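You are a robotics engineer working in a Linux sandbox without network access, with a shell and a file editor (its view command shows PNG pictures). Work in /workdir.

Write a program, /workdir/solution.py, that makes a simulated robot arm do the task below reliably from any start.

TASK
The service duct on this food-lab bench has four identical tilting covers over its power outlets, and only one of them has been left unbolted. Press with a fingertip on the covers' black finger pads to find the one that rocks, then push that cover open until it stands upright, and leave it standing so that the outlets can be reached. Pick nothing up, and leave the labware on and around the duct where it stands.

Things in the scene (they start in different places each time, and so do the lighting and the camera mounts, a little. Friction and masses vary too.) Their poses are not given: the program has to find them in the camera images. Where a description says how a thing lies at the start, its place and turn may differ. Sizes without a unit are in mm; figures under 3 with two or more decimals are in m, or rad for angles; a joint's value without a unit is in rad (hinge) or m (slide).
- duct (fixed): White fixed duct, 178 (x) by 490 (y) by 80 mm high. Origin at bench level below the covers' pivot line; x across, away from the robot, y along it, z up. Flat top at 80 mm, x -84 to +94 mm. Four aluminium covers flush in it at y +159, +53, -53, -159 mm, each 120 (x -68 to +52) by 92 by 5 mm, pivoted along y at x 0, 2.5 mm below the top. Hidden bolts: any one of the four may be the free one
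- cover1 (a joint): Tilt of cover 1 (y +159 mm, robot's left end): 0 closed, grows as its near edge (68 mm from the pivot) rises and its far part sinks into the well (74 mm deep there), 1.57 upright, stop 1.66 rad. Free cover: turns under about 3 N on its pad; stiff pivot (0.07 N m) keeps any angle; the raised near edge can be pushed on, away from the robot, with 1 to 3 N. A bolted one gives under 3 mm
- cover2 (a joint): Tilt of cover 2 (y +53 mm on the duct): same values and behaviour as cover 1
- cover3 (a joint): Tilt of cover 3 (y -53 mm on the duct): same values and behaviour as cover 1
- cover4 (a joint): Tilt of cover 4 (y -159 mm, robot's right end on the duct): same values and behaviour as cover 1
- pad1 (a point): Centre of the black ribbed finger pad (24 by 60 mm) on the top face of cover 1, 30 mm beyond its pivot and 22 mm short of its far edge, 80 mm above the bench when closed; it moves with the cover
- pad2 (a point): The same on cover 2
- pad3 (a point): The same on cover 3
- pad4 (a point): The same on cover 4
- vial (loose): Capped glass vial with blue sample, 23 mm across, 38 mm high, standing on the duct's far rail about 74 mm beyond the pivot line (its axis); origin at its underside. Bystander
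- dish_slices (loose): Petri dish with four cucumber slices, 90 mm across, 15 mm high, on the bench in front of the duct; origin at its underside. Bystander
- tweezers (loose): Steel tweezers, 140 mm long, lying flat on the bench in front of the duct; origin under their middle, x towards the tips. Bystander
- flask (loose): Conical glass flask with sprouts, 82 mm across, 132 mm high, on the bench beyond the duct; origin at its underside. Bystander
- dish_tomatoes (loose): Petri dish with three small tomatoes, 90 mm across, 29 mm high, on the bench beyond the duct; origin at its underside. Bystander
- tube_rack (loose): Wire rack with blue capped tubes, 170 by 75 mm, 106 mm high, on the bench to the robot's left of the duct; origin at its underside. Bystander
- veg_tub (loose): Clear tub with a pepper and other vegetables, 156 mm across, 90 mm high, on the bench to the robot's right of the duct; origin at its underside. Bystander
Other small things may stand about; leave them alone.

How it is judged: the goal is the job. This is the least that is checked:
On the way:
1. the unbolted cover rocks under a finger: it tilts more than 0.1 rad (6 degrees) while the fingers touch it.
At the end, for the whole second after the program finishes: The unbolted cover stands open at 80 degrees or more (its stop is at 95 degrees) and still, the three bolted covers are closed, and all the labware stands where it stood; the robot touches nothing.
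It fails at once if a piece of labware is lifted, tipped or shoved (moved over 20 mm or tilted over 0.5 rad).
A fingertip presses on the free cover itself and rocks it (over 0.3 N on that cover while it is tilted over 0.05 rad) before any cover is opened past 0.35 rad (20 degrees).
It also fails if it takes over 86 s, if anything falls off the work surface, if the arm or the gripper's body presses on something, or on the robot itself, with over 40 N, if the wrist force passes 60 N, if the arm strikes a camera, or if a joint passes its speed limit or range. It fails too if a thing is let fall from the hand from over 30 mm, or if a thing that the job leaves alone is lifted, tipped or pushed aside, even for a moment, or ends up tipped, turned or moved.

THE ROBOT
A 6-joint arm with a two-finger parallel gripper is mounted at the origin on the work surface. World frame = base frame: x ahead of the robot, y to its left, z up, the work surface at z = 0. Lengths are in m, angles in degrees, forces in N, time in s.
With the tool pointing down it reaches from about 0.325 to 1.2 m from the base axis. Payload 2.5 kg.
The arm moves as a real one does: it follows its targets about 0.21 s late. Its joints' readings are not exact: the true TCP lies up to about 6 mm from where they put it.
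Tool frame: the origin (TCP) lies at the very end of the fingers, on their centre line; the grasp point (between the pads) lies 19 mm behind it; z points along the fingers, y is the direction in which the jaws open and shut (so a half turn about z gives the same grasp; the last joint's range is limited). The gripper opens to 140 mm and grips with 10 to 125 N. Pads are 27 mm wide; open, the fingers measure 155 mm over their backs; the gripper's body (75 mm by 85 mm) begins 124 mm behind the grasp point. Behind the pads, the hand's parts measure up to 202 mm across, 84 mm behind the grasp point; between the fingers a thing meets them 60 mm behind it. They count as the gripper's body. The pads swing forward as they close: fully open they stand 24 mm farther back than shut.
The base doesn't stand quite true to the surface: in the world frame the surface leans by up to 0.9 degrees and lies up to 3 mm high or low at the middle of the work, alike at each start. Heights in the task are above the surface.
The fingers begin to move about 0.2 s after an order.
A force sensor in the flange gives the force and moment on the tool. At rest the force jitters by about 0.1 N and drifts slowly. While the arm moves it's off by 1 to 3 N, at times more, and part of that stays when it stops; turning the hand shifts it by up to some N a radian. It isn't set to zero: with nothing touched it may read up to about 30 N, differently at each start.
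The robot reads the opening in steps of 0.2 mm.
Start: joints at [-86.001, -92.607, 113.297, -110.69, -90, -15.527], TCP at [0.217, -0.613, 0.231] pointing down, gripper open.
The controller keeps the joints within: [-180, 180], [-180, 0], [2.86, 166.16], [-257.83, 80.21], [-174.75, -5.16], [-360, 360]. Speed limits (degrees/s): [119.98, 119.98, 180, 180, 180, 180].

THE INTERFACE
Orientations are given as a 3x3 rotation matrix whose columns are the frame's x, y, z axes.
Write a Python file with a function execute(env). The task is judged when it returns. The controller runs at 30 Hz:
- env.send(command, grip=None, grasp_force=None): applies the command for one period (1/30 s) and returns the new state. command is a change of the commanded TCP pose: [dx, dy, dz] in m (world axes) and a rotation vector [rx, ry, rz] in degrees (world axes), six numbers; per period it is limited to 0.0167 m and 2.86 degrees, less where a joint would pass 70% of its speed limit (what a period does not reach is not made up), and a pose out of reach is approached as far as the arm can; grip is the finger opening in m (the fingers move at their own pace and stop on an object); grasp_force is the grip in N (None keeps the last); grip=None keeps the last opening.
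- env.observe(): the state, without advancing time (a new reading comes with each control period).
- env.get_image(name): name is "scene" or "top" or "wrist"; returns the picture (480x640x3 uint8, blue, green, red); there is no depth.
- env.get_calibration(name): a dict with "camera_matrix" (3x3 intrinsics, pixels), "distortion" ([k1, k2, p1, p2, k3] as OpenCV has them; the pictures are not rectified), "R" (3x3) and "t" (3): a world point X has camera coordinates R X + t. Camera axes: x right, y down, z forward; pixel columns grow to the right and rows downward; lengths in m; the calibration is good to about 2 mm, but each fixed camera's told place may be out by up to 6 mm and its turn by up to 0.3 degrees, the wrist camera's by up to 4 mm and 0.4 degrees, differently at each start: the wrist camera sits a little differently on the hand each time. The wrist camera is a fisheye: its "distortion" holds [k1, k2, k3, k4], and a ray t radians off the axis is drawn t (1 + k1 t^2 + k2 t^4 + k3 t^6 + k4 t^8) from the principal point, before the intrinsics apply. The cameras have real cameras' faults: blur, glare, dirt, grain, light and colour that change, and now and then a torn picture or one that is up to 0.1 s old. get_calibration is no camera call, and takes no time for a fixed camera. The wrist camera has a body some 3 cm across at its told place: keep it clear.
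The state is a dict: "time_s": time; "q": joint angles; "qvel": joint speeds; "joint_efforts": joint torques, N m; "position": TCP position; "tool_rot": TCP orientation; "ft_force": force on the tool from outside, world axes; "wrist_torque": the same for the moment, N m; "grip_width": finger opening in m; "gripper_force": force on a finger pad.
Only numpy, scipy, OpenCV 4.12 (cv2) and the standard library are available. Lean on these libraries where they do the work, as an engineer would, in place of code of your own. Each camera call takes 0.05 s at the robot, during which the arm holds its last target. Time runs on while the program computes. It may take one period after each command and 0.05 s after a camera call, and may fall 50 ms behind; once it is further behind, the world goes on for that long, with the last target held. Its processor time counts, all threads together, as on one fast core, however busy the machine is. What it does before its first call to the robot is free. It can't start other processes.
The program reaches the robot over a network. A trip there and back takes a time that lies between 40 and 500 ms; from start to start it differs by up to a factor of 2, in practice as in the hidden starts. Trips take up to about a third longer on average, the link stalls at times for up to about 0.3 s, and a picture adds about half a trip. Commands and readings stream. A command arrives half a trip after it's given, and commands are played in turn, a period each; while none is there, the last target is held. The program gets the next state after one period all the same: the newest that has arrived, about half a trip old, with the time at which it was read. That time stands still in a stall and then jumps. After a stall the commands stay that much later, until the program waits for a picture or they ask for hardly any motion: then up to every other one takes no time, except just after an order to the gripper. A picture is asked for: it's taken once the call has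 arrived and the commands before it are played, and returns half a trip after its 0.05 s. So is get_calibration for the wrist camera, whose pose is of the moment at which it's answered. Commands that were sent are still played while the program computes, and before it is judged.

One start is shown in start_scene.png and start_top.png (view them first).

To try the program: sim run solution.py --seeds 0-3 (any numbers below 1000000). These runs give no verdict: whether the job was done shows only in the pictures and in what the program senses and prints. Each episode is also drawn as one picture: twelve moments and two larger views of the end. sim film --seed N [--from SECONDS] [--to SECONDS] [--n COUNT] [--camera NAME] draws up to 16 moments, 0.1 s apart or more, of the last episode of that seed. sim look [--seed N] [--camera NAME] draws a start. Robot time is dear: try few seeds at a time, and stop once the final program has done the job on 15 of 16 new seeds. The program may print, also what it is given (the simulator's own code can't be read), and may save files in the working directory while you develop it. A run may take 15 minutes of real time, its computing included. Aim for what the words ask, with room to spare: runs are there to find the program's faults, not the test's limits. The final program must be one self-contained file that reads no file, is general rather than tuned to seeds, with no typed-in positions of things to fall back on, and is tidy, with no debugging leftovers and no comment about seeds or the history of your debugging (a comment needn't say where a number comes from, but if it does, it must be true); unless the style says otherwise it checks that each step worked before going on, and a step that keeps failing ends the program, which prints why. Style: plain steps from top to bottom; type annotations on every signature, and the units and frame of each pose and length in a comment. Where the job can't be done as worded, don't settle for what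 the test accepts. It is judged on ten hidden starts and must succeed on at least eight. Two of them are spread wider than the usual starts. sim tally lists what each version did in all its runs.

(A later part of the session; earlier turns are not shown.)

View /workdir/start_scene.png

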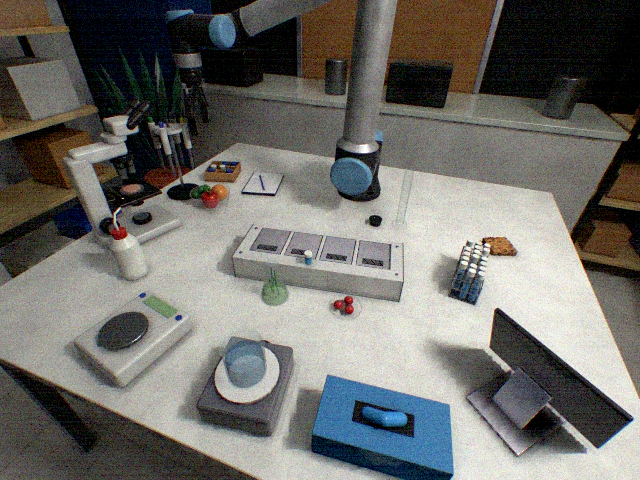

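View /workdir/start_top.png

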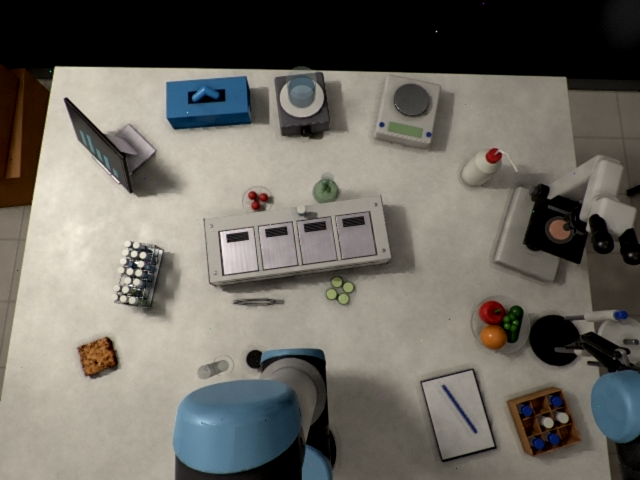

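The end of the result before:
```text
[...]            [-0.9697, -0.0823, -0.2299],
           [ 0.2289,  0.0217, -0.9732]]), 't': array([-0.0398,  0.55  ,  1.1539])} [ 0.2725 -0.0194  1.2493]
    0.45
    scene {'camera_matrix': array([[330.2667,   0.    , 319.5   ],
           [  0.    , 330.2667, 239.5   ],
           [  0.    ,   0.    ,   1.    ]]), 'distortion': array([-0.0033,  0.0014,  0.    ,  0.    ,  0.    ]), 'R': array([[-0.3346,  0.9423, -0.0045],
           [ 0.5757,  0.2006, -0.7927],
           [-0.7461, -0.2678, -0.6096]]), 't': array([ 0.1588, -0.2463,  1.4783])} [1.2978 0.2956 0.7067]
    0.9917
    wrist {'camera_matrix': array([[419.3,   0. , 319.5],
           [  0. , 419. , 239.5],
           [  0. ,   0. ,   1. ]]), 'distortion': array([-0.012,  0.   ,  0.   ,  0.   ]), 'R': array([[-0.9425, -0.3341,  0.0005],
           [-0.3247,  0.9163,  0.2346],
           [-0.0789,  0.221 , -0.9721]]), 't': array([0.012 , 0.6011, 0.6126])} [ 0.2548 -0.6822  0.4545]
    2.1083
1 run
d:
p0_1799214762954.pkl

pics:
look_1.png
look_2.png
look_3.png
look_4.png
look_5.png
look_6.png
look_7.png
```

```bash
cd /workdir; cat > t1.py <<'E'
import pickle,glob,cv2,numpy as np,time
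o=pickle.load(open(glob.glob('d/p0*')[0],'rb'))
k,im=o['top']
res=0.001
xs=np.arange(0.25,0.85,res); ys=np.arange(-0.45,0.45,res)
X,Y=np.meshgrid(xs,ys,indexing='ij')
P=np.stack([X,Y,0*X+0.08],-1).reshape(-1,3)
uv=cv2.projectPoints(P,cv2.Rodrigues(k['R'])[0],k['t'],k['camera_matrix'],k['distortion'])[0].reshape(*X.shape,2).astype('f')
cv2.imwrite('m.png',cv2.remap(im,uv,None,cv2.INTER_CUBIC)[::-1,::-1])
E
python3 t1.py
```

View /workdir/m.png

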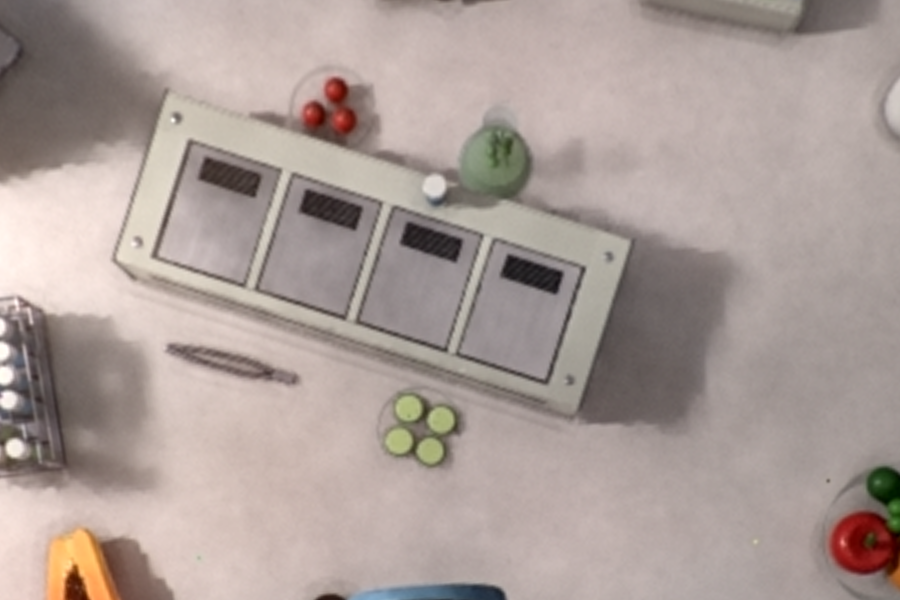

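```bash
cd /workdir; cat > probe1.py <<'E'
import numpy as np, cv2, pickle, time
from scipy.spatial.transform import Rotation as Rot
np.set_printoptions(precision=4,suppress=True,linewidth=150)
CY=[.159,.053,-.053,-.159]
def top(im,k):
    res=0.003
    xs=np.arange(0.2,0.95,res); ys=np.arange(-0.55,0.55,res)
    X,Y=np.meshgrid(xs,ys,indexing='ij')
    c=np.stack([X,Y,0*X+0.08],-1)@k['R'].T+k['t']
    mx=cv2.projectPoints(c.reshape(-1,3),np.zeros(3),np.zeros(3),k['camera_matrix'],k['distortion'])[0].reshape(*X.shape,2).astype('f')
    g=cv2.remap(cv2.cvtColor(im,cv2.COLOR_BGR2GRAY),mx,None,cv2.INTER_LINEAR).astype('f')
    cl=cv2.morphologyEx(g,cv2.MORPH_CLOSE,np.ones((13,13),'u1'))
    d=1-(g+5)/(cl+5)
    best=(-1,)
    for yaw in np.radians(np.arange(-50,51,2)):
        a=np.arange(-70,71)*res; b=np.arange(-80,81)*res
        A,B=np.meshgrid(a,b,indexing='ij')
        u=A*np.cos(yaw)+B*np.sin(yaw); v=-A*np.sin(yaw)+B*np.cos(yaw)
        v=np.min(np.abs(v[...,None]-CY),-1)
        T=((abs(u-.03)<.012)&(v<.03))+0.5*(abs(np.maximum(abs(u+.008)-.06,v-.046)-.001)<.002)
        r=cv2.matchTemplate(d,T.astype('f'),cv2.TM_CCOEFF_NORMED)
        _,m,_,l=cv2.minMaxLoc(r)
        if m>best[0]: best=(m,xs[l[1]+70],ys[l[0]+80],yaw)
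    return best
def execute(env):
    k=env.get_calibration('top'); im=env.get_image('top')
    t=time.process_time(); sc,x,y,yaw=top(im,k); print(sc,x,y,yaw,time.process_time()-t)
    s=env.observe(); st=dict(p=s['position'].copy(),R=Rot.from_matrix(s['tool_rot']))
    log=[];pics=[]
    def step(p,R):
        s=env.send(np.r_[p-st['p'],(R*st['R'].inv()).as_rotvec(degrees=True)],grip=0.0); st['p']=p;st['R']=R
        log.append((p,s)); return s
    def move(p,R,T):
        p0,R0=st['p'],st['R']; rv=(R*R0.inv()).as_rotvec(); n=int(T*30)
        for i in range(1,n+1):
            f=.5-.5*np.cos(np.pi*i/n); step(p0+f*(p-p0),Rot.from_rotvec(f*rv)*R0)
    def hold(T):
        for i in range(int(T*30)): s=step(st['p'],st['R'])
        return s
    def pic():
        hold(.6); pics.append((env.get_image('wrist'),env.get_calibration('wrist'),env.observe()))
    Rd=Rot.from_euler('z',yaw); o=np.array([x,y,0]); W=lambda *a:o+Rd.apply(a)
    Rt=Rd*Rot.from_euler('x',np.pi)
    move(st['p']+[0,0,.1],st['R'],1)
    move(W(-.06,0,.25),Rt,3); pic()
    move(W(-.06,0,.16),Rt,1); pic()
    move(W(-.09,0,.12),Rt,1); pic()
    for cy in CY:
        move(W(.03,cy,.11),Rt,1.5); 
        move(W(.03,cy,.092),Rt,.6); pic()
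        f0=hold(.2)['ft_force']
        while st['p'][2]>.066:
            s=step(st['p']-[0,0,.004/30],Rt)
            if s['ft_force'][2]-f0[2]>8: break
        hold(.7)
        move(W(.03,cy,.12),Rt,.7)
    move(W(-.06,0,.20),Rt,1.5); pic()
    pickle.dump(dict(log=log,pics=pics,duct=(x,y,yaw),top=(im,k)),open('d/p1.pkl','wb'))
E
sim run probe1.py --seeds 4; cat > t2.py <<'E'
import pickle,cv2,numpy as np
o=pickle.load(open('d/p1.pkl','rb'))
I=[p[0] for p in o['pics']]; I.append(I[0]*0)
cv2.imwrite('m.png',np.vstack([np.hstack(I[i:i+3]) for i in (0,3,6)]))
for p,s in o['log'][::4]:
    if p[2]<.093: print('%.2f %.1f %.1f'%(s['time_s'],p[2]*1e3,s['position'][2]*1e3),np.round(s['ft_force'],1),np.round((s['position']-p)[:2]*1e3,1))
E
python3 t2.py
```

View /workdir/m.png

```text
seed 4: stopped at 19.68 s: the force at the wrist passed 60 N (19.68 s, 0.12 s of it while the program computed)
  peaks (forces smoothed over 0.04 s; joint_speed as a share of its limit): {'wrist_N': 60.14, 'joint_speed': 0.42}
  printed:
    0.6622647643089294 0.5960000000000003 0.07700000000000051 -0.3141592653589793 0.200445202
seed 4 drawn, picture: /workdir/pics/film_2_4.png
1 run
Traceback (most recent call last):
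  File "/workdir/t2.py", line 2, in <module>
    o=pickle.load(open('d/p1.pkl','rb'))
                  ~~~~^^^^^^^^^^^^^^^^^
FileNotFoundError: [Errno 2] No such file or directory: 'd/p1.pkl'
```

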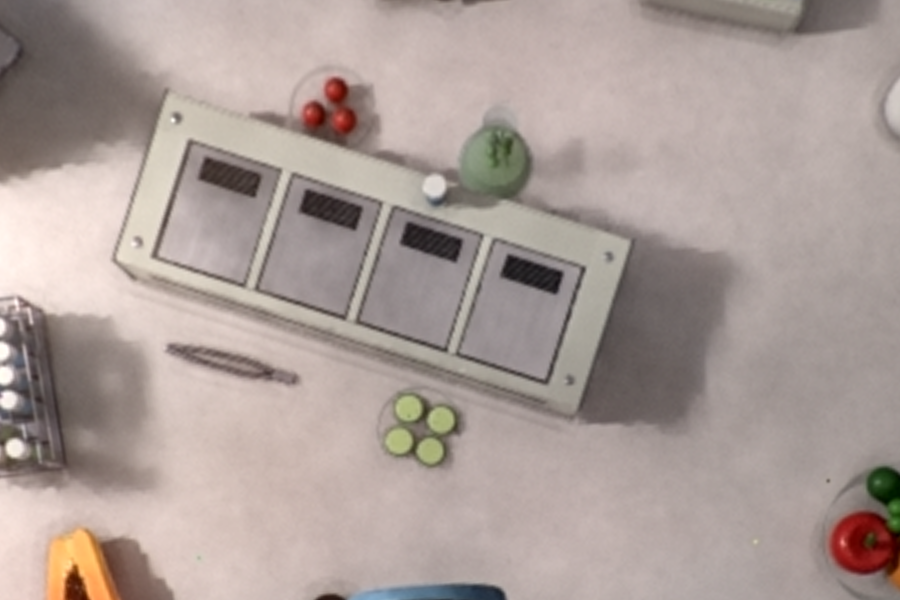

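View /workdir/pics/film_2_4.png

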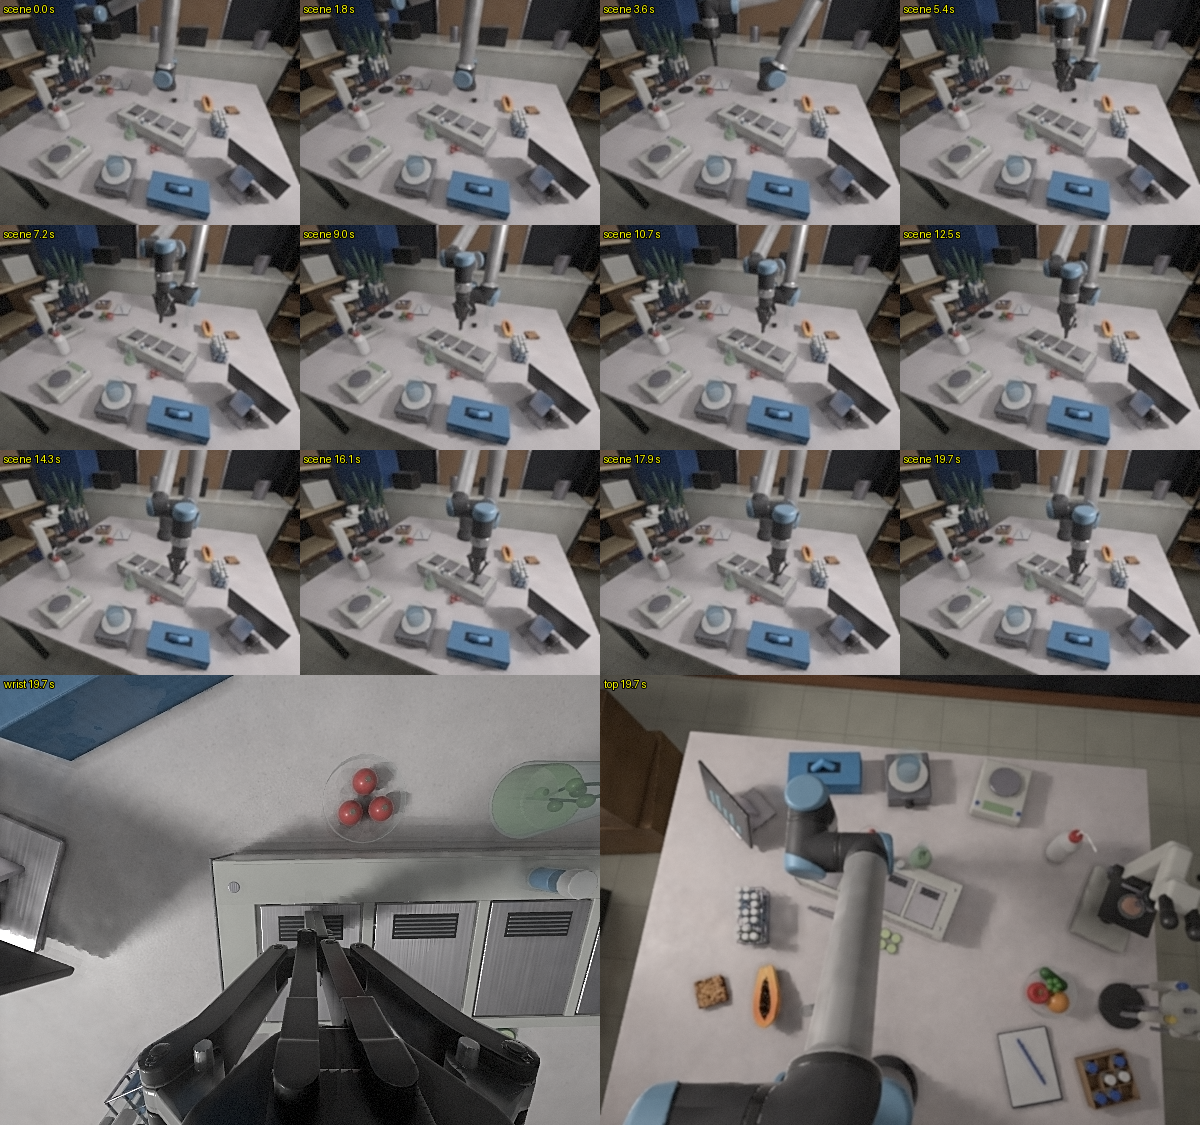

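```bash
cd /workdir; python3 - <<'E'
s=open('probe1.py').read()
s=s.replace(".004/30",".0015/30").replace(">8: break",">6: break").replace("hold(.7)","save(); hold(.7); save()").replace("W(.03,cy,.092)","W(.028,cy,.087)").replace("W(.03,cy","W(.028,cy")
s=s.replace("    def pic():","    def save(): pickle.dump(dict(log=log,pics=pics,duct=(x,y,yaw),top=(im,k)),open('d/p1.pkl','wb'))\n    def pic():")
open('probe1.py','w').write(s)
E
sim run probe1.py --seeds 4; python3 t2.py
```

View /workdir/m.png

```text
seed 4: ran (70.38 s, 0.17 s of it while the program computed)
  peaks (forces smoothed over 0.04 s; joint_speed as a share of its limit): {'wrist_N': 26.6, 'joint_speed': 0.42}
  printed:
    0.6622647643089294 0.5960000000000003 0.07700000000000051 -0.3141592653589793 0.26739635900000003
seed 4 drawn, picture: /workdir/pics/film_3_4.png
1 run
13.32 89.7 110.6 [-12.   -1.6  -3.6] [-7.3 -5.4]
13.47 87.0 109.9 [-11.3  -2.7  -4.4] [-2.1 -1.6]
13.61 87.0 106.9 [-11.2  -2.3  -4. ] [-0.5 -0.4]
13.73 87.0 101.5 [-11.3  -2.7  -4.1] [-0.1 -0.1]
13.86 87.0 95.1 [-11.5  -3.1  -4.6] [-0. -0.]
14.01 87.0 89.5 [-11.3  -2.2  -3.5] [-0.1 -0. ]
15.12 87.0 87.0 [-11.7  -2.1  -4.1] [-0. -0.]
15.27 87.0 87.0 [-11.7  -2.3  -4.3] [ 0. -0.]
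15.40 86.8 87.0 [-11.4  -2.6  -4.2] [0. 0.]
15.50 86.6 87.0 [-11.5  -2.2  -4.2] [ 0. -0.]
15.67 86.4 87.0 [-11.2  -2.2  -4.1] [0. 0.]
15.79 86.2 87.0 [-11.8  -2.4  -3.7] [ 0. -0.]
15.92 86.0 86.8 [-11.4  -2.4  -4.1] [-0.  0.]
15.98 85.8 86.8 [-11.6  -2.4  -4.2] [-0.  0.]
16.18 85.6 86.5 [-12.1  -2.5  -4. ] [0. 0.]
16.32 85.4 86.3 [-12.3  -2.8  -4.5] [0. 0.]
16.46 85.2 86.1 [-12.4  -2.9  -4.3] [ 0. -0.]
16.60 85.0 85.9 [-11.8  -2.5  -4.1] [-0. -0.]
16.72 84.8 85.7 [-11.9  -2.3  -4.1] [ 0. -0.]
16.88 84.6 85.5 [-11.8  -3.   -4.3] [0. 0.]
17.00 84.4 85.3 [-12.4  -2.6  -4.1] [ 0. -0.]
17.11 84.2 85.1 [-12.4  -2.7  -3.9] [ 0. -0.]
17.25 84.0 84.9 [-11.9  -3.1  -4. ] [ 0. -0.]
17.36 83.8 84.7 [-12.2  -2.4  -4.1] [ 0. -0.]
17.50 83.6 84.5 [-11.5  -2.5  -4.1] [0. 0.]
17.63 83.4 84.3 [-11.5  -2.6  -4. ] [ 0. -0.]
17.79 83.2 84.1 [-11.3  -2.2  -4.3] [ 0. -0.]
17.93 83.0 83.9 [-11.5  -2.3  -3.8] [0. 0.]
18.07 82.8 83.6 [-11.4  -2.4  -3.9] [-0. -0.]
18.19 82.6 83.5 [-11.4  -2.7  -3.9] [ 0. -0.]
18.32 82.4 83.3 [-11.3  -2.9  -4. ] [0. 0.]
18.46 82.2 83.1 [-11.4  -3.   -4. ] [ 0. -0.]
18.59 82.0 82.9 [-11.4  -3.1  -4.2] [ 0. -0.]
18.73 81.8 82.7 [-11.6  -3.   -4.3] [-0. -0.]
18.87 81.6 82.5 [-11.6  -3.1  -3.8] [0. 0.]
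18.98 81.4 82.3 [-11.6  -3.3  -4. ] [ 0. -0.]
19.12 81.2 82.1 [-11.7  -3.1  -4.1] [ 0. -0.]
19.27 81.0 81.9 [-11.7  -3.2  -4.1] [ 0. -0.]
19.40 80.8 81.7 [-11.7  -2.9  -3.9] [0. 0.]
19.53 80.6 81.4 [-11.7  -2.7  -3.7] [ 0. -0.]
19.63 80.4 81.3 [-11.5  -2.7  -3.9] [ 0. -0.]
19.80 80.2 81.0 [-11.8  -2.2  -4. ] [ 0. -0.]
19.90 80.0 80.9 [-12.   -2.   -3.8] [0. 0.]
20.03 79.8 80.7 [-11.6  -2.3  -4.1] [0. 0.]
20.20 79.6 80.5 [-11.8  -2.2  -3.6] [0. 0.]
20.32 79.4 80.4 [-12.8  -2.4  -1.8] [0. 0.]
20.47 79.2 80.2 [-13.1  -1.8  -0.5] [0.1 0. ]
20.59 79.0 80.0 [-13.1  -2.4  -0.1] [0.1 0. ]
20.74 78.9 79.9 [-15.   -2.5   2.6] [0.1 0. ]
20.85 78.9 79.8 [-16.   -2.8   4.8] [0.1 0. ]
20.98 78.9 79.8 [-18.   -2.8   8.2] [0.2 0.1]
21.10 78.9 79.7 [-20.1  -2.9  11.6] [0.2 0.1]
21.26 78.9 79.7 [-22.   -3.2  14.3] [0.2 0.1]
21.40 78.9 79.7 [-22.5  -3.5  14.8] [0.2 0.1]
21.53 82.4 79.7 [-22.4  -3.6  15. ] [0.2 0.1]
21.67 91.9 79.7 [-22.7  -3.5  15.2] [0.2 0.1]
24.07 89.7 110.3 [-11.8  -2.9  -4.2] [1.2 3.5]
24.18 87.0 109.9 [-11.9  -2.7  -3.6] [0.5 1.4]
24.32 87.0 107.2 [-11.9  -2.4  -3.8] [0.2 0.4]
24.47 87.0 100.6 [-11.1  -2.8  -4.7] [0.1 0.1]
24.57 87.0 95.5 [-11.6  -2.2  -3.9] [0. 0.]
24.73 87.0 89.5 [-11.9  -2.3  -4.5] [-0.1  0. ]
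25.86 87.0 87.0 [-12.1  -2.6  -4.3] [0. 0.]
25.98 87.0 87.0 [-12.1  -2.6  -4.3] [0. 0.]
26.10 86.8 87.0 [-12.1  -2.5  -4.6] [0. 0.]
26.27 86.6 87.0 [-12.1  -2.6  -4.4] [0. 0.]
26.40 86.4 87.0 [-12.1  -2.8  -4.4] [ 0. -0.]
26.54 86.2 87.0 [-12.3  -2.5  -4.5] [ 0. -0.]
26.66 86.0 86.9 [-11.9  -2.3  -4.6] [0. 0.]
26.81 85.8 86.6 [-12.3  -2.2  -4.3] [0. 0.]
26.93 85.6 86.5 [-12.4  -2.   -4.2] [ 0. -0.]
27.06 85.4 86.3 [-12.4  -2.   -3.9] [0. 0.]
27.13 85.2 86.1 [-12.1  -1.8  -4.1] [-0.  0.]
27.34 85.0 85.9 [-11.7  -2.3  -3.6] [0. 0.]
27.46 84.8 85.7 [-11.7  -2.1  -3.4] [ 0. -0.]
27.58 84.6 85.5 [-11.8  -2.1  -3.2] [0. 0.]
27.74 84.4 85.3 [-11.8  -2.2  -3.8] [0. 0.]
27.88 84.2 85.1 [-11.7  -2.4  -3.5] [ 0. -0.]
27.98 84.0 84.9 [-12.   -2.4  -3.9] [-0. -0.]
28.07 83.8 84.8 [-11.8  -2.6  -3.6] [ 0. -0.]
28.27 83.6 84.5 [-11.8  -2.9  -4. ] [-0.  0.]
28.41 83.4 84.3 [-11.7  -3.   -3.6] [ 0. -0.]
28.53 83.2 84.1 [-11.6  -3.2  -4. ] [ 0. -0.]
28.63 83.0 83.9 [-11.9  -3.1  -3.9] [0. 0.]
28.80 82.8 83.7 [-11.9  -3.1  -4.1] [ 0. -0.]
28.94 82.6 83.5 [-12.2  -3.4  -3.6] [0. 0.]
29.07 82.4 83.3 [-11.8  -2.8  -3.9] [ 0. -0.]
29.21 82.2 83.1 [-11.8  -2.3  -4.3] [ 0. -0.]
29.33 82.0 82.9 [-11.7  -2.6  -4.6] [ 0. -0.]
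29.48 81.8 82.7 [-12.   -2.5  -4.6] [0. 0.]
29.61 81.6 82.5 [-12.2  -2.7  -4.4] [-0.  0.]
29.74 81.4 82.3 [-12.5  -2.9  -4.9] [ 0. -0.]
29.83 81.2 82.1 [-12.   -2.8  -5. ] [0. 0.]
30.02 81.0 81.8 [-12.   -2.8  -4.6] [ 0. -0.]
30.08 80.8 81.7 [-12.   -2.7  -4.7] [0. 0.]
30.23 80.6 81.5 [-11.8  -2.6  -4.8] [0. 0.]
30.41 80.4 81.3 [-11.8  -2.2  -5.5] [0. 0.]
30.52 80.2 81.1 [-11.5  -2.2  -5.1] [0. 0.]
30.66 80.0 80.9 [-11.8  -1.7  -5.3] [ 0. -0.]
30.77 79.8 80.7 [-11.8  -1.8  -5.1] [ 0. -0.]
30.92 79.6 80.5 [-11.9  -1.9  -5.4] [ 0. -0.]
31.01 79.4 80.4 [-12.2  -2.1  -5.3] [0. 0.]
31.18 79.2 80.1 [-11.9  -2.3  -5.2] [0. 0.]
31.33 79.0 79.9 [-11.8  -2.4  -4.9] [-0. -0.]
31.47 78.8 79.7 [-12.   -2.5  -4.9] [ 0. -0.]
31.58 78.6 79.5 [-12.4  -3.1  -4.7] [0. 0.]
31.73 78.4 79.3 [-12.3  -3.   -4.9] [ 0. -0.]
31.88 78.2 79.1 [-13.   -3.2  -2.5] [0. 0.]
32.00 78.0 79.0 [-13.6  -2.9  -1.5] [0. 0.]
32.14 77.8 78.8 [-14.3  -2.8  -1. ] [0.1 0. ]
32.24 77.6 78.7 [-14.6  -2.6   0.2] [0.1 0. ]
32.39 77.5 78.6 [-16.7  -2.7   3.5] [0.1 0. ]
32.53 77.5 78.5 [-18.8  -2.5   7.4] [0.2 0. ]
32.67 77.5 78.4 [-21.5  -2.2  11.9] [0.2 0. ]
32.81 77.5 78.4 [-24.3  -2.3  16.4] [0.2 0. ]
32.92 77.5 78.4 [-25.1  -2.3  17.9] [0.2 0. ]
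33.08 77.7 78.4 [-25.2  -2.   18.2] [0.3 0. ]
33.22 83.2 78.4 [-25.5  -2.1  18.1] [0.2 0. ]
35.74 88.5 110.9 [-11.4  -2.4  -4.5] [3.1 9.2]
35.86 87.0 110.4 [-11.8  -3.   -4.1] [1.4 4. ]
35.98 87.0 109.9 [-11.5  -3.   -4.4] [0.5 1.4]
36.14 87.0 106.3 [-11.5  -2.8  -4. ] [0.2 0.3]
36.26 87.0 101.1 [-11.6  -2.2  -3.6] [0.1 0.1]
36.41 87.0 93.5 [-11.5  -2.8  -4.4] [0. 0.]
37.77 87.0 87.0 [-11.2  -2.8  -4.4] [0. 0.]
37.90 87.0 87.0 [-11.6  -2.5  -4.6] [ 0. -0.]
37.99 86.8 87.0 [-11.3  -2.8  -4.7] [ 0. -0.]
38.15 86.6 87.0 [-11.5  -2.7  -4.5] [ 0. -0.]
38.29 86.4 87.0 [-11.3  -2.5  -4.5] [0. 0.]
38.40 86.2 87.0 [-11.4  -2.6  -4.8] [ 0. -0.]
38.58 86.0 86.8 [-11.4  -2.8  -4.4] [0. 0.]
38.72 85.8 86.6 [-11.1  -2.7  -4.7] [0. 0.]
38.80 85.6 86.5 [-11.8  -2.6  -4.9] [0. 0.]
38.98 85.4 86.2 [-11.7  -2.7  -5.5] [-0. -0.]
39.09 85.2 86.0 [-11.4  -2.3  -4.7] [ 0. -0.]
39.17 85.0 85.9 [-11.3  -2.2  -4.6] [-0. -0.]
39.38 84.8 85.6 [-11.9  -2.2  -4.7] [-0.  0.]
39.49 84.6 85.4 [-11.8  -2.1  -4.6] [0. 0.]
39.64 84.4 85.2 [-11.2  -2.2  -4.8] [0. 0.]
39.74 84.2 85.0 [-11.7  -2.3  -4.7] [-0. -0.]
39.87 84.0 84.9 [-11.8  -2.2  -4.7] [0. 0.]
40.02 83.8 84.7 [-12.2  -2.2  -4.1] [ 0. -0.]
40.17 83.6 84.4 [-11.5  -2.1  -4.2] [ 0. -0.]
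40.19 83.4 84.4 [-11.9  -2.3  -4.5] [ 0. -0.]
40.43 83.2 84.0 [-11.5  -2.8  -4.3] [-0.  0.]
40.58 83.0 83.8 [-11.5  -3.   -4.1] [-0.  0.]
40.70 82.8 83.6 [-11.7  -2.6  -3.9] [ 0. -0.]
40.84 82.6 83.4 [-11.5  -2.8  -4. ] [ 0. -0.]
40.98 82.4 83.3 [-11.3  -2.6  -4.2] [ 0. -0.]
41.04 82.2 83.1 [-11.4  -2.8  -4. ] [0. 0.]
41.24 82.0 82.8 [-11.3  -3.2  -3.9] [0. 0.]
41.38 81.8 82.6 [-11.7  -2.9  -4.3] [ 0. -0.]
41.48 81.6 82.5 [-11.7  -3.2  -4.6] [ 0. -0.]
41.63 81.4 82.2 [-11.6  -3.1  -4.4] [-0.  0.]
41.77 81.2 82.0 [-11.4  -3.2  -4.3] [0. 0.]
41.90 81.0 81.8 [-11.   -3.6  -4.5] [0. 0.]
42.04 80.8 81.6 [-11.7  -3.4  -4.2] [0. 0.]
42.17 80.6 81.4 [-11.6  -3.   -4. ] [ 0. -0.]
42.31 80.4 81.2 [-11.4  -3.   -3.7] [0. 0.]
42.42 80.2 81.0 [-11.7  -2.8  -3.6] [ 0. -0.]
42.50 80.0 80.9 [-11.4  -3.1  -3.5] [ 0. -0.]
42.67 79.8 80.7 [-11.5  -3.4  -3.5] [0. 0.]
42.83 79.6 80.4 [-10.9  -3.2  -3.8] [0. 0.]
42.96 79.4 80.2 [-11.3  -3.2  -3.8] [ 0. -0.]
43.10 79.2 80.1 [-10.9  -2.8  -3.7] [ 0. -0.]
43.21 79.0 79.9 [-10.9  -2.9  -4.2] [ 0. -0.]
43.38 78.8 79.6 [-11.4  -2.5  -4. ] [0. 0.]
43.52 78.6 79.4 [-11.5  -2.5  -4.3] [ 0. -0.]
43.62 78.4 79.2 [-11.3  -2.5  -3.9] [ 0. -0.]
43.75 78.2 79.0 [-11.3  -2.5  -4. ] [ 0. -0.]
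43.91 78.0 78.8 [-10.9  -2.9  -4.7] [-0.  0.]
44.04 77.8 78.6 [-11.1  -2.4  -4.4] [ 0. -0.]
44.17 77.6 78.4 [-10.7  -2.5  -4.4] [ 0. -0.]
44.30 77.4 78.2 [-11.3  -2.1  -4.6] [ 0. -0.]
44.43 77.2 78.0 [-11.7  -2.1  -5. ] [0. 0.]
44.56 77.0 77.9 [-12.9  -1.9  -2.2] [0. 0.]
44.67 76.8 77.7 [-12.5  -1.7  -1.3] [ 0. -0.]
44.84 76.6 77.6 [-13.5  -1.6  -0.2] [0.1 0. ]
44.97 76.4 77.4 [-14.6  -1.3   2.1] [ 0.1 -0. ]
45.07 76.4 77.4 [-15.9  -1.2   4. ] [ 0.1 -0. ]
45.24 76.4 77.3 [-19.4  -0.8  10.4] [ 0.2 -0. ]
45.35 76.4 77.2 [-21.7  -0.5  13.8] [ 0.2 -0. ]
45.49 76.4 77.2 [-23.2  -0.2  17.1] [ 0.2 -0. ]
45.62 76.4 77.2 [-23.8   0.1  17.9] [ 0.2 -0. ]
45.76 80.2 77.2 [-23.8   0.2  18.3] [ 0.2 -0. ]
45.90 90.2 77.1 [-24.1   0.2  18.2] [ 0.2 -0. ]
48.30 89.7 110.7 [-11.4  -3.   -5.2] [2.2 6.6]
48.45 87.0 110.1 [-10.1  -2.6  -4.4] [0.7 2. ]
48.58 87.0 108.5 [-11.4  -2.6  -3.4] [0.3 0.6]
48.66 87.0 106.0 [-11.2  -2.5  -4.3] [0.2 0.2]
48.83 87.0 97.6 [-11.1  -2.9  -3.8] [0.1 0. ]
48.98 87.0 91.2 [-11.4  -2.8  -3.9] [-0.  0.]
50.14 87.0 87.0 [-11.2  -2.6  -3.8] [-0. -0.]
50.20 87.0 87.0 [-11.3  -2.4  -3.3] [-0.  0.]
50.40 86.8 87.0 [-11.2  -2.4  -3.8] [0. 0.]
50.53 86.6 87.0 [-11.   -2.5  -3.8] [-0.  0.]
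50.68 86.4 87.0 [-10.8  -2.3  -3.7] [ 0. -0.]
50.73 86.2 87.0 [-11.1  -2.4  -3.9] [-0. -0.]
50.94 86.0 86.8 [-11.   -2.6  -4.1] [ 0. -0.]
51.08 85.8 86.6 [-10.7  -2.8  -4. ] [-0.  0.]
51.17 85.6 86.5 [-10.3  -2.4  -4.3] [0. 0.]
51.33 85.4 86.3 [-10.6  -2.5  -4.1] [-0.  0.]
51.46 85.2 86.1 [-10.7  -2.3  -4.3] [ 0. -0.]
51.61 85.0 85.9 [-10.8  -2.3  -4.3] [ 0. -0.]
51.73 84.8 85.7 [-10.6  -2.8  -4.3] [ 0. -0.]
51.88 84.6 85.5 [-10.7  -2.6  -4. ] [0. 0.]
51.98 84.4 85.4 [-10.7  -2.5  -4.3] [ 0. -0.]
52.12 84.2 85.1 [-10.8  -2.7  -4.6] [ 0. -0.]
52.24 84.0 84.9 [-10.9  -2.6  -4.2] [-0.  0.]
52.38 83.8 84.7 [-11.1  -2.7  -4.2] [-0. -0.]
52.53 83.6 84.5 [-11.   -2.7  -4.7] [ 0. -0.]
52.66 83.4 84.3 [-11.2  -3.1  -4. ] [0. 0.]
52.80 83.2 84.1 [-10.8  -3.2  -3.7] [-0.  0.]
52.93 83.0 83.9 [-11.5  -2.7  -3.8] [ 0. -0.]
53.08 82.8 83.7 [-11.4  -3.4  -3.8] [ 0. -0.]
53.20 82.6 83.5 [-11.6  -3.1  -4.1] [ 0. -0.]
53.33 82.4 83.3 [-11.5  -3.2  -3.8] [ 0. -0.]
53.47 82.2 83.1 [-11.   -3.2  -3.5] [0. 0.]
53.61 82.0 82.9 [-11.   -2.6  -3.1] [-0.  0.]
53.73 81.8 82.7 [-11.4  -2.5  -4. ] [0. 0.]
53.88 81.6 82.5 [-11.7  -2.6  -3.9] [0. 0.]
54.01 81.4 82.2 [-11.5  -2.7  -4. ] [ 0. -0.]
54.12 81.2 82.1 [-11.7  -2.6  -4.1] [-0.  0.]
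54.27 81.0 81.9 [-11.8  -2.6  -4. ] [-0. -0.]
54.39 80.8 81.7 [-11.7  -3.   -4. ] [ 0. -0.]
54.51 80.6 81.5 [-11.7  -2.5  -4.2] [ 0. -0.]
54.67 80.4 81.3 [-12.1  -2.6  -3.7] [0. 0.]
54.75 80.2 81.1 [-11.5  -1.8  -3.8] [-0. -0.]
54.94 80.0 80.9 [-12.2  -2.5  -3.8] [0. 0.]
55.02 79.8 80.7 [-11.8  -2.2  -4.1] [-0.  0.]
55.21 79.6 80.5 [-11.8  -1.8  -4.1] [-0.  0.]
55.34 79.4 80.3 [-12.1  -2.3  -4.5] [ 0. -0.]
55.48 79.2 80.1 [-11.6  -2.3  -4.3] [-0.  0.]
55.61 79.0 79.9 [-11.9  -2.2  -4. ] [-0. -0.]
55.71 78.8 79.7 [-11.8  -2.6  -4.1] [0. 0.]
55.87 78.6 79.5 [-11.6  -2.6  -4. ] [0. 0.]
55.99 78.4 79.3 [-11.9  -2.2  -4.2] [0. 0.]
56.14 78.2 79.1 [-11.6  -2.7  -3.9] [-0. -0.]
56.25 78.0 78.9 [-11.5  -2.7  -4.4] [0. 0.]
56.30 77.8 78.8 [-11.6  -2.5  -4.3] [-0.  0.]
56.51 77.6 78.5 [-11.5  -2.8  -4.5] [ 0. -0.]
56.67 77.4 78.3 [-11.5  -3.1  -4.3] [ 0. -0.]
56.73 77.2 78.3 [-11.1  -3.   -4.7] [-0.  0.]
56.90 77.0 78.0 [-11.4  -3.2  -4.2] [ 0. -0.]
57.08 76.8 77.7 [-11.3  -2.9  -4.3] [0. 0.]
57.13 76.6 77.6 [-11.1  -2.8  -4.1] [ 0. -0.]
57.33 76.4 77.3 [-11.2  -3.2  -3.9] [ 0. -0.]
57.46 76.2 77.1 [-11.6  -3.   -4.8] [ 0. -0.]
57.58 76.0 76.9 [-11.4  -2.8  -4.6] [-0.  0.]
57.71 75.8 76.7 [-11.3  -2.5  -3.8] [0. 0.]
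57.86 75.6 76.5 [-11.8  -2.1  -1.4] [ 0. -0.]
58.01 75.4 76.4 [-12.9  -1.7  -0.1] [ 0.1 -0. ]
58.11 75.2 76.3 [-13.3  -2.2   0.3] [ 0.1 -0. ]
58.24 75.0 76.1 [-13.3  -1.9   0.8] [ 0.1 -0. ]
58.38 74.8 75.9 [-13.3  -2.4   0.8] [ 0.1 -0. ]
58.54 74.6 75.7 [-13.4  -2.    0.8] [ 0.2 -0. ]
58.67 74.4 75.5 [-13.2  -2.    1. ] [ 0.2 -0.1]
58.76 74.2 75.4 [-13.   -1.6   1.2] [ 0.2 -0.1]
58.88 74.0 75.2 [-12.7  -1.6   1.8] [ 0.2 -0.1]
59.06 73.8 75.0 [-13.1  -1.3   1.4] [ 0.2 -0.1]
59.21 73.6 74.7 [-13.1  -1.2   1.7] [ 0.2 -0.1]
59.34 73.4 74.5 [-13.   -1.5   2.1] [ 0.2 -0.1]
59.48 73.2 74.4 [-12.7  -1.6   2. ] [ 0.2 -0.1]
59.60 73.0 74.2 [-12.5  -1.1   1.9] [ 0.2 -0.1]
59.69 72.8 74.0 [-12.3  -1.3   2. ] [ 0.3 -0.1]
59.85 72.6 73.8 [-12.6  -1.6   1.6] [ 0.3 -0.1]
60.01 72.4 73.6 [-12.5  -1.6   1.6] [ 0.3 -0.1]
60.12 72.2 73.4 [-12.6  -1.4   1.5] [ 0.3 -0.1]
60.27 72.0 73.2 [-12.6  -1.4   1.7] [ 0.3 -0.1]
60.40 71.8 73.0 [-12.8  -1.6   1.7] [ 0.3 -0.1]
60.53 71.6 72.8 [-13.   -1.3   2.1] [ 0.2 -0.1]
60.62 71.4 72.6 [-13.2  -1.4   1.9] [ 0.3 -0.1]
60.81 71.2 72.3 [-13.1  -1.2   2. ] [ 0.2 -0.1]
60.94 71.0 72.1 [-12.9  -1.7   1.6] [ 0.2 -0.1]
61.06 70.8 72.0 [-13.3  -1.8   1.4] [ 0.2 -0.1]
61.18 70.6 71.8 [-13.6  -1.7   1.3] [ 0.2 -0.1]
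61.35 70.4 71.5 [-13.9  -1.5   1.4] [ 0.2 -0.1]
61.44 70.2 71.4 [-14.3  -1.3   1.8] [ 0.2 -0. ]
61.61 70.0 71.1 [-13.9  -2.3   2. ] [ 0.2 -0. ]
61.73 69.8 70.9 [-13.7  -2.1   1.8] [ 0.2 -0. ]
61.88 69.6 70.7 [-14.1  -1.7   1.6] [ 0.2 -0. ]
62.02 69.4 70.5 [-13.5  -1.6   1.9] [ 0.2 -0.1]
62.13 69.2 70.3 [-13.8  -1.8   1.9] [ 0.2 -0.1]
62.23 69.0 70.2 [-13.7  -2.1   1.7] [ 0.2 -0.1]
62.41 68.8 70.0 [-13.7  -1.8   2. ] [ 0.2 -0.1]
62.51 68.6 69.8 [-13.6  -2.3   2.2] [ 0.2 -0.1]
62.66 68.4 69.6 [-13.3  -2.4   1.7] [ 0.2 -0.1]
62.81 68.2 69.4 [-13.7  -2.1   2.3] [ 0.2 -0.1]
62.94 68.0 69.2 [-13.9  -2.4   2.5] [ 0.3 -0.1]
63.08 67.8 69.0 [-13.7  -2.6   2.3] [ 0.3 -0.1]
63.21 67.6 68.8 [-14.1  -2.2   2.6] [ 0.3 -0.1]
63.34 67.4 68.6 [-13.3  -2.2   2.2] [ 0.3 -0.1]
63.47 67.2 68.4 [-13.2  -2.3   2.5] [ 0.3 -0.1]
63.59 67.0 68.2 [-13.1  -2.5   2.6] [ 0.3 -0.1]
63.73 66.8 68.0 [-12.6  -2.8   2. ] [ 0.3 -0.1]
63.88 66.6 67.9 [-12.7  -2.7   2.5] [ 0.3 -0.1]
63.99 66.4 67.7 [-12.7  -2.7   2.6] [ 0.3 -0.1]
64.12 66.2 67.5 [-12.6  -2.8   1.9] [ 0.3 -0.1]
64.27 66.0 67.2 [-12.4  -3.2   2. ] [ 0.3 -0.1]
64.39 66.0 67.1 [-12.1  -2.9   2.1] [ 0.3 -0.2]
64.54 66.0 66.8 [-11.9  -2.6   2.1] [ 0.3 -0.2]
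64.67 66.0 66.6 [-12.1  -2.6   1.7] [ 0.3 -0.2]
64.80 66.0 66.5 [-11.9  -2.7   1.9] [ 0.3 -0.2]
64.93 66.0 66.4 [-12.   -2.7   1.6] [ 0.3 -0.2]
65.06 67.2 66.3 [-12.   -2.7   1.7] [ 0.3 -0.2]
65.15 76.1 66.3 [-11.9  -2.8   1.8] [ 0.3 -0.2]
65.33 91.0 66.3 [-12.   -3.    1.7] [ 0.3 -0.2]
```

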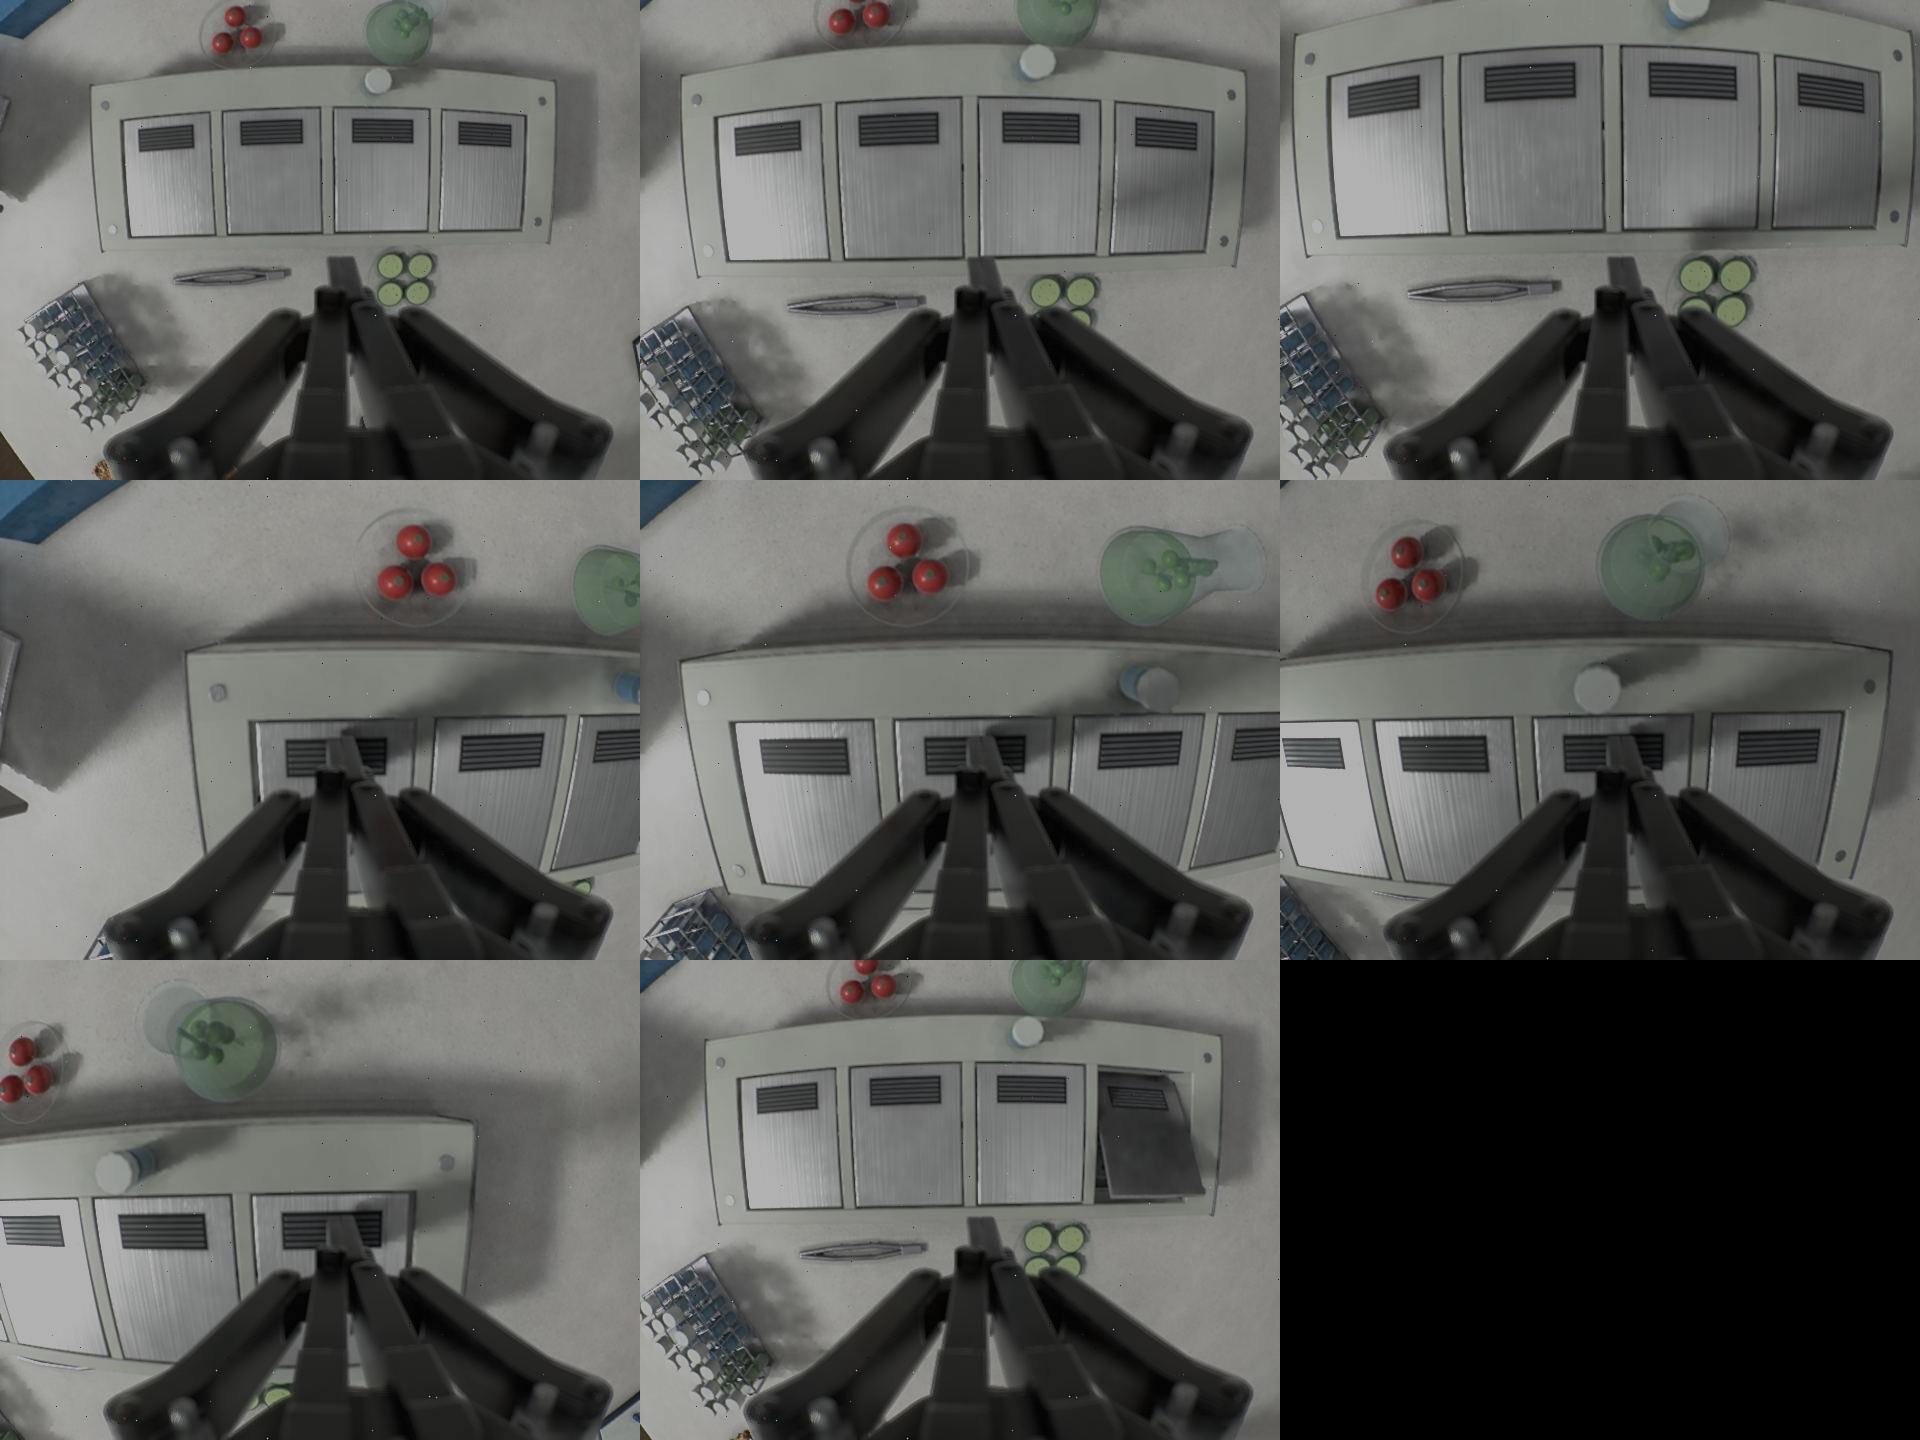

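```bash
cd /workdir; cat > t3.py <<'E'
import pickle,cv2,numpy as np
from scipy.spatial.transform import Rotation as Rot
from scipy.optimize import least_squares
np.set_printoptions(precision=2,suppress=True,linewidth=150)
o=pickle.load(open('d/p1.pkl','rb'))
CY=np.array([.159,.053,-.053,-.159])
def proj(k,P):
    c=P.reshape(-1,3)@k['R'].T+k['t']
    return cv2.fisheye.projectPoints(c[None],np.zeros(3),np.zeros(3),k['camera_matrix'],k['distortion'])[0].reshape(*P.shape[:-1],2)
def W(p,P): return P@Rot.from_euler('ZX',p[3:5]).as_matrix().T+p[:3]
for im,k,s in o['pics'][:3]:
    g=cv2.cvtColor(im,cv2.COLOR_BGR2GRAY).astype('f')
    p=np.array([*o['duct'][:2],0.08,o['duct'][2],0])
    pads=np.c_[np.full(4,.03),CY,np.zeros(4)]
    res=.0005
    T=np.ones((48+20,120+20),'f');T[10:-10,10:-10]=0
    for it in range(3):
        uv=[];sc=[]
        for c in pads:
            A,B=np.meshgrid((np.arange(68+80)-73.5)*res,(np.arange(140+80)-109.5)*res,indexing='ij')
            r=cv2.remap(g,proj(k,W(p,c+np.stack([A,B,0*A],-1))).astype('f'),None,cv2.INTER_LINEAR)
            _,m,_,l=cv2.minMaxLoc(cv2.matchTemplate(r,T,cv2.TM_CCOEFF_NORMED))
            uv.append(proj(k,W(p,c+[(l[1]-40)*res,(l[0]-40)*res,0])));sc.append(m)
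        f=least_squares(lambda p:(proj(k,W(p,pads))-uv).ravel(),p); p=f.x
    print(p[:3]*1e3,np.degrees(p[3:]),np.array(sc),f.fun,W(p,pads)[:,2]*1e3)
    tip=s['position']+np.array([[.0135,-.0075,0],[.0135,.0075,0]])@s['tool_rot'].T
    print(proj(k,tip))
im=o['pics'][0][0]
cv2.imwrite('m.png',cv2.resize(im[230:330,290:400],None,fx=8,fy=8,interpolation=cv2.INTER_NEAREST))
E
python3 t3.py
```

View /workdir/m.png

```text
[594.88  81.95  73.65] [-17.16   0.76] [0.94 0.95 0.95 0.95] [-0.08  0.01  0.23 -0.01 -0.23 -0.    0.09  0.  ] [75.76 74.35 72.95 71.55]
[[327.7  258.24]
 [354.69 258.19]]
[595.23  81.26  73.88] [-17.15   0.6 ] [0.93 0.94 0.95 0.92] [ 0.  0.  0.  0. -0. -0.  0.  0.] [75.53 74.43 73.33 72.23]
[[327.71 258.24]
 [354.7  258.19]]
[595.49  81.19  73.53] [-17.25   0.52] [0.92 0.92 0.94 0.9 ] [ 0.  0.  0.  0. -0. -0.  0.  0.] [74.99 74.02 73.05 72.08]
[[327.72 258.23]
 [354.7  258.18]]
```

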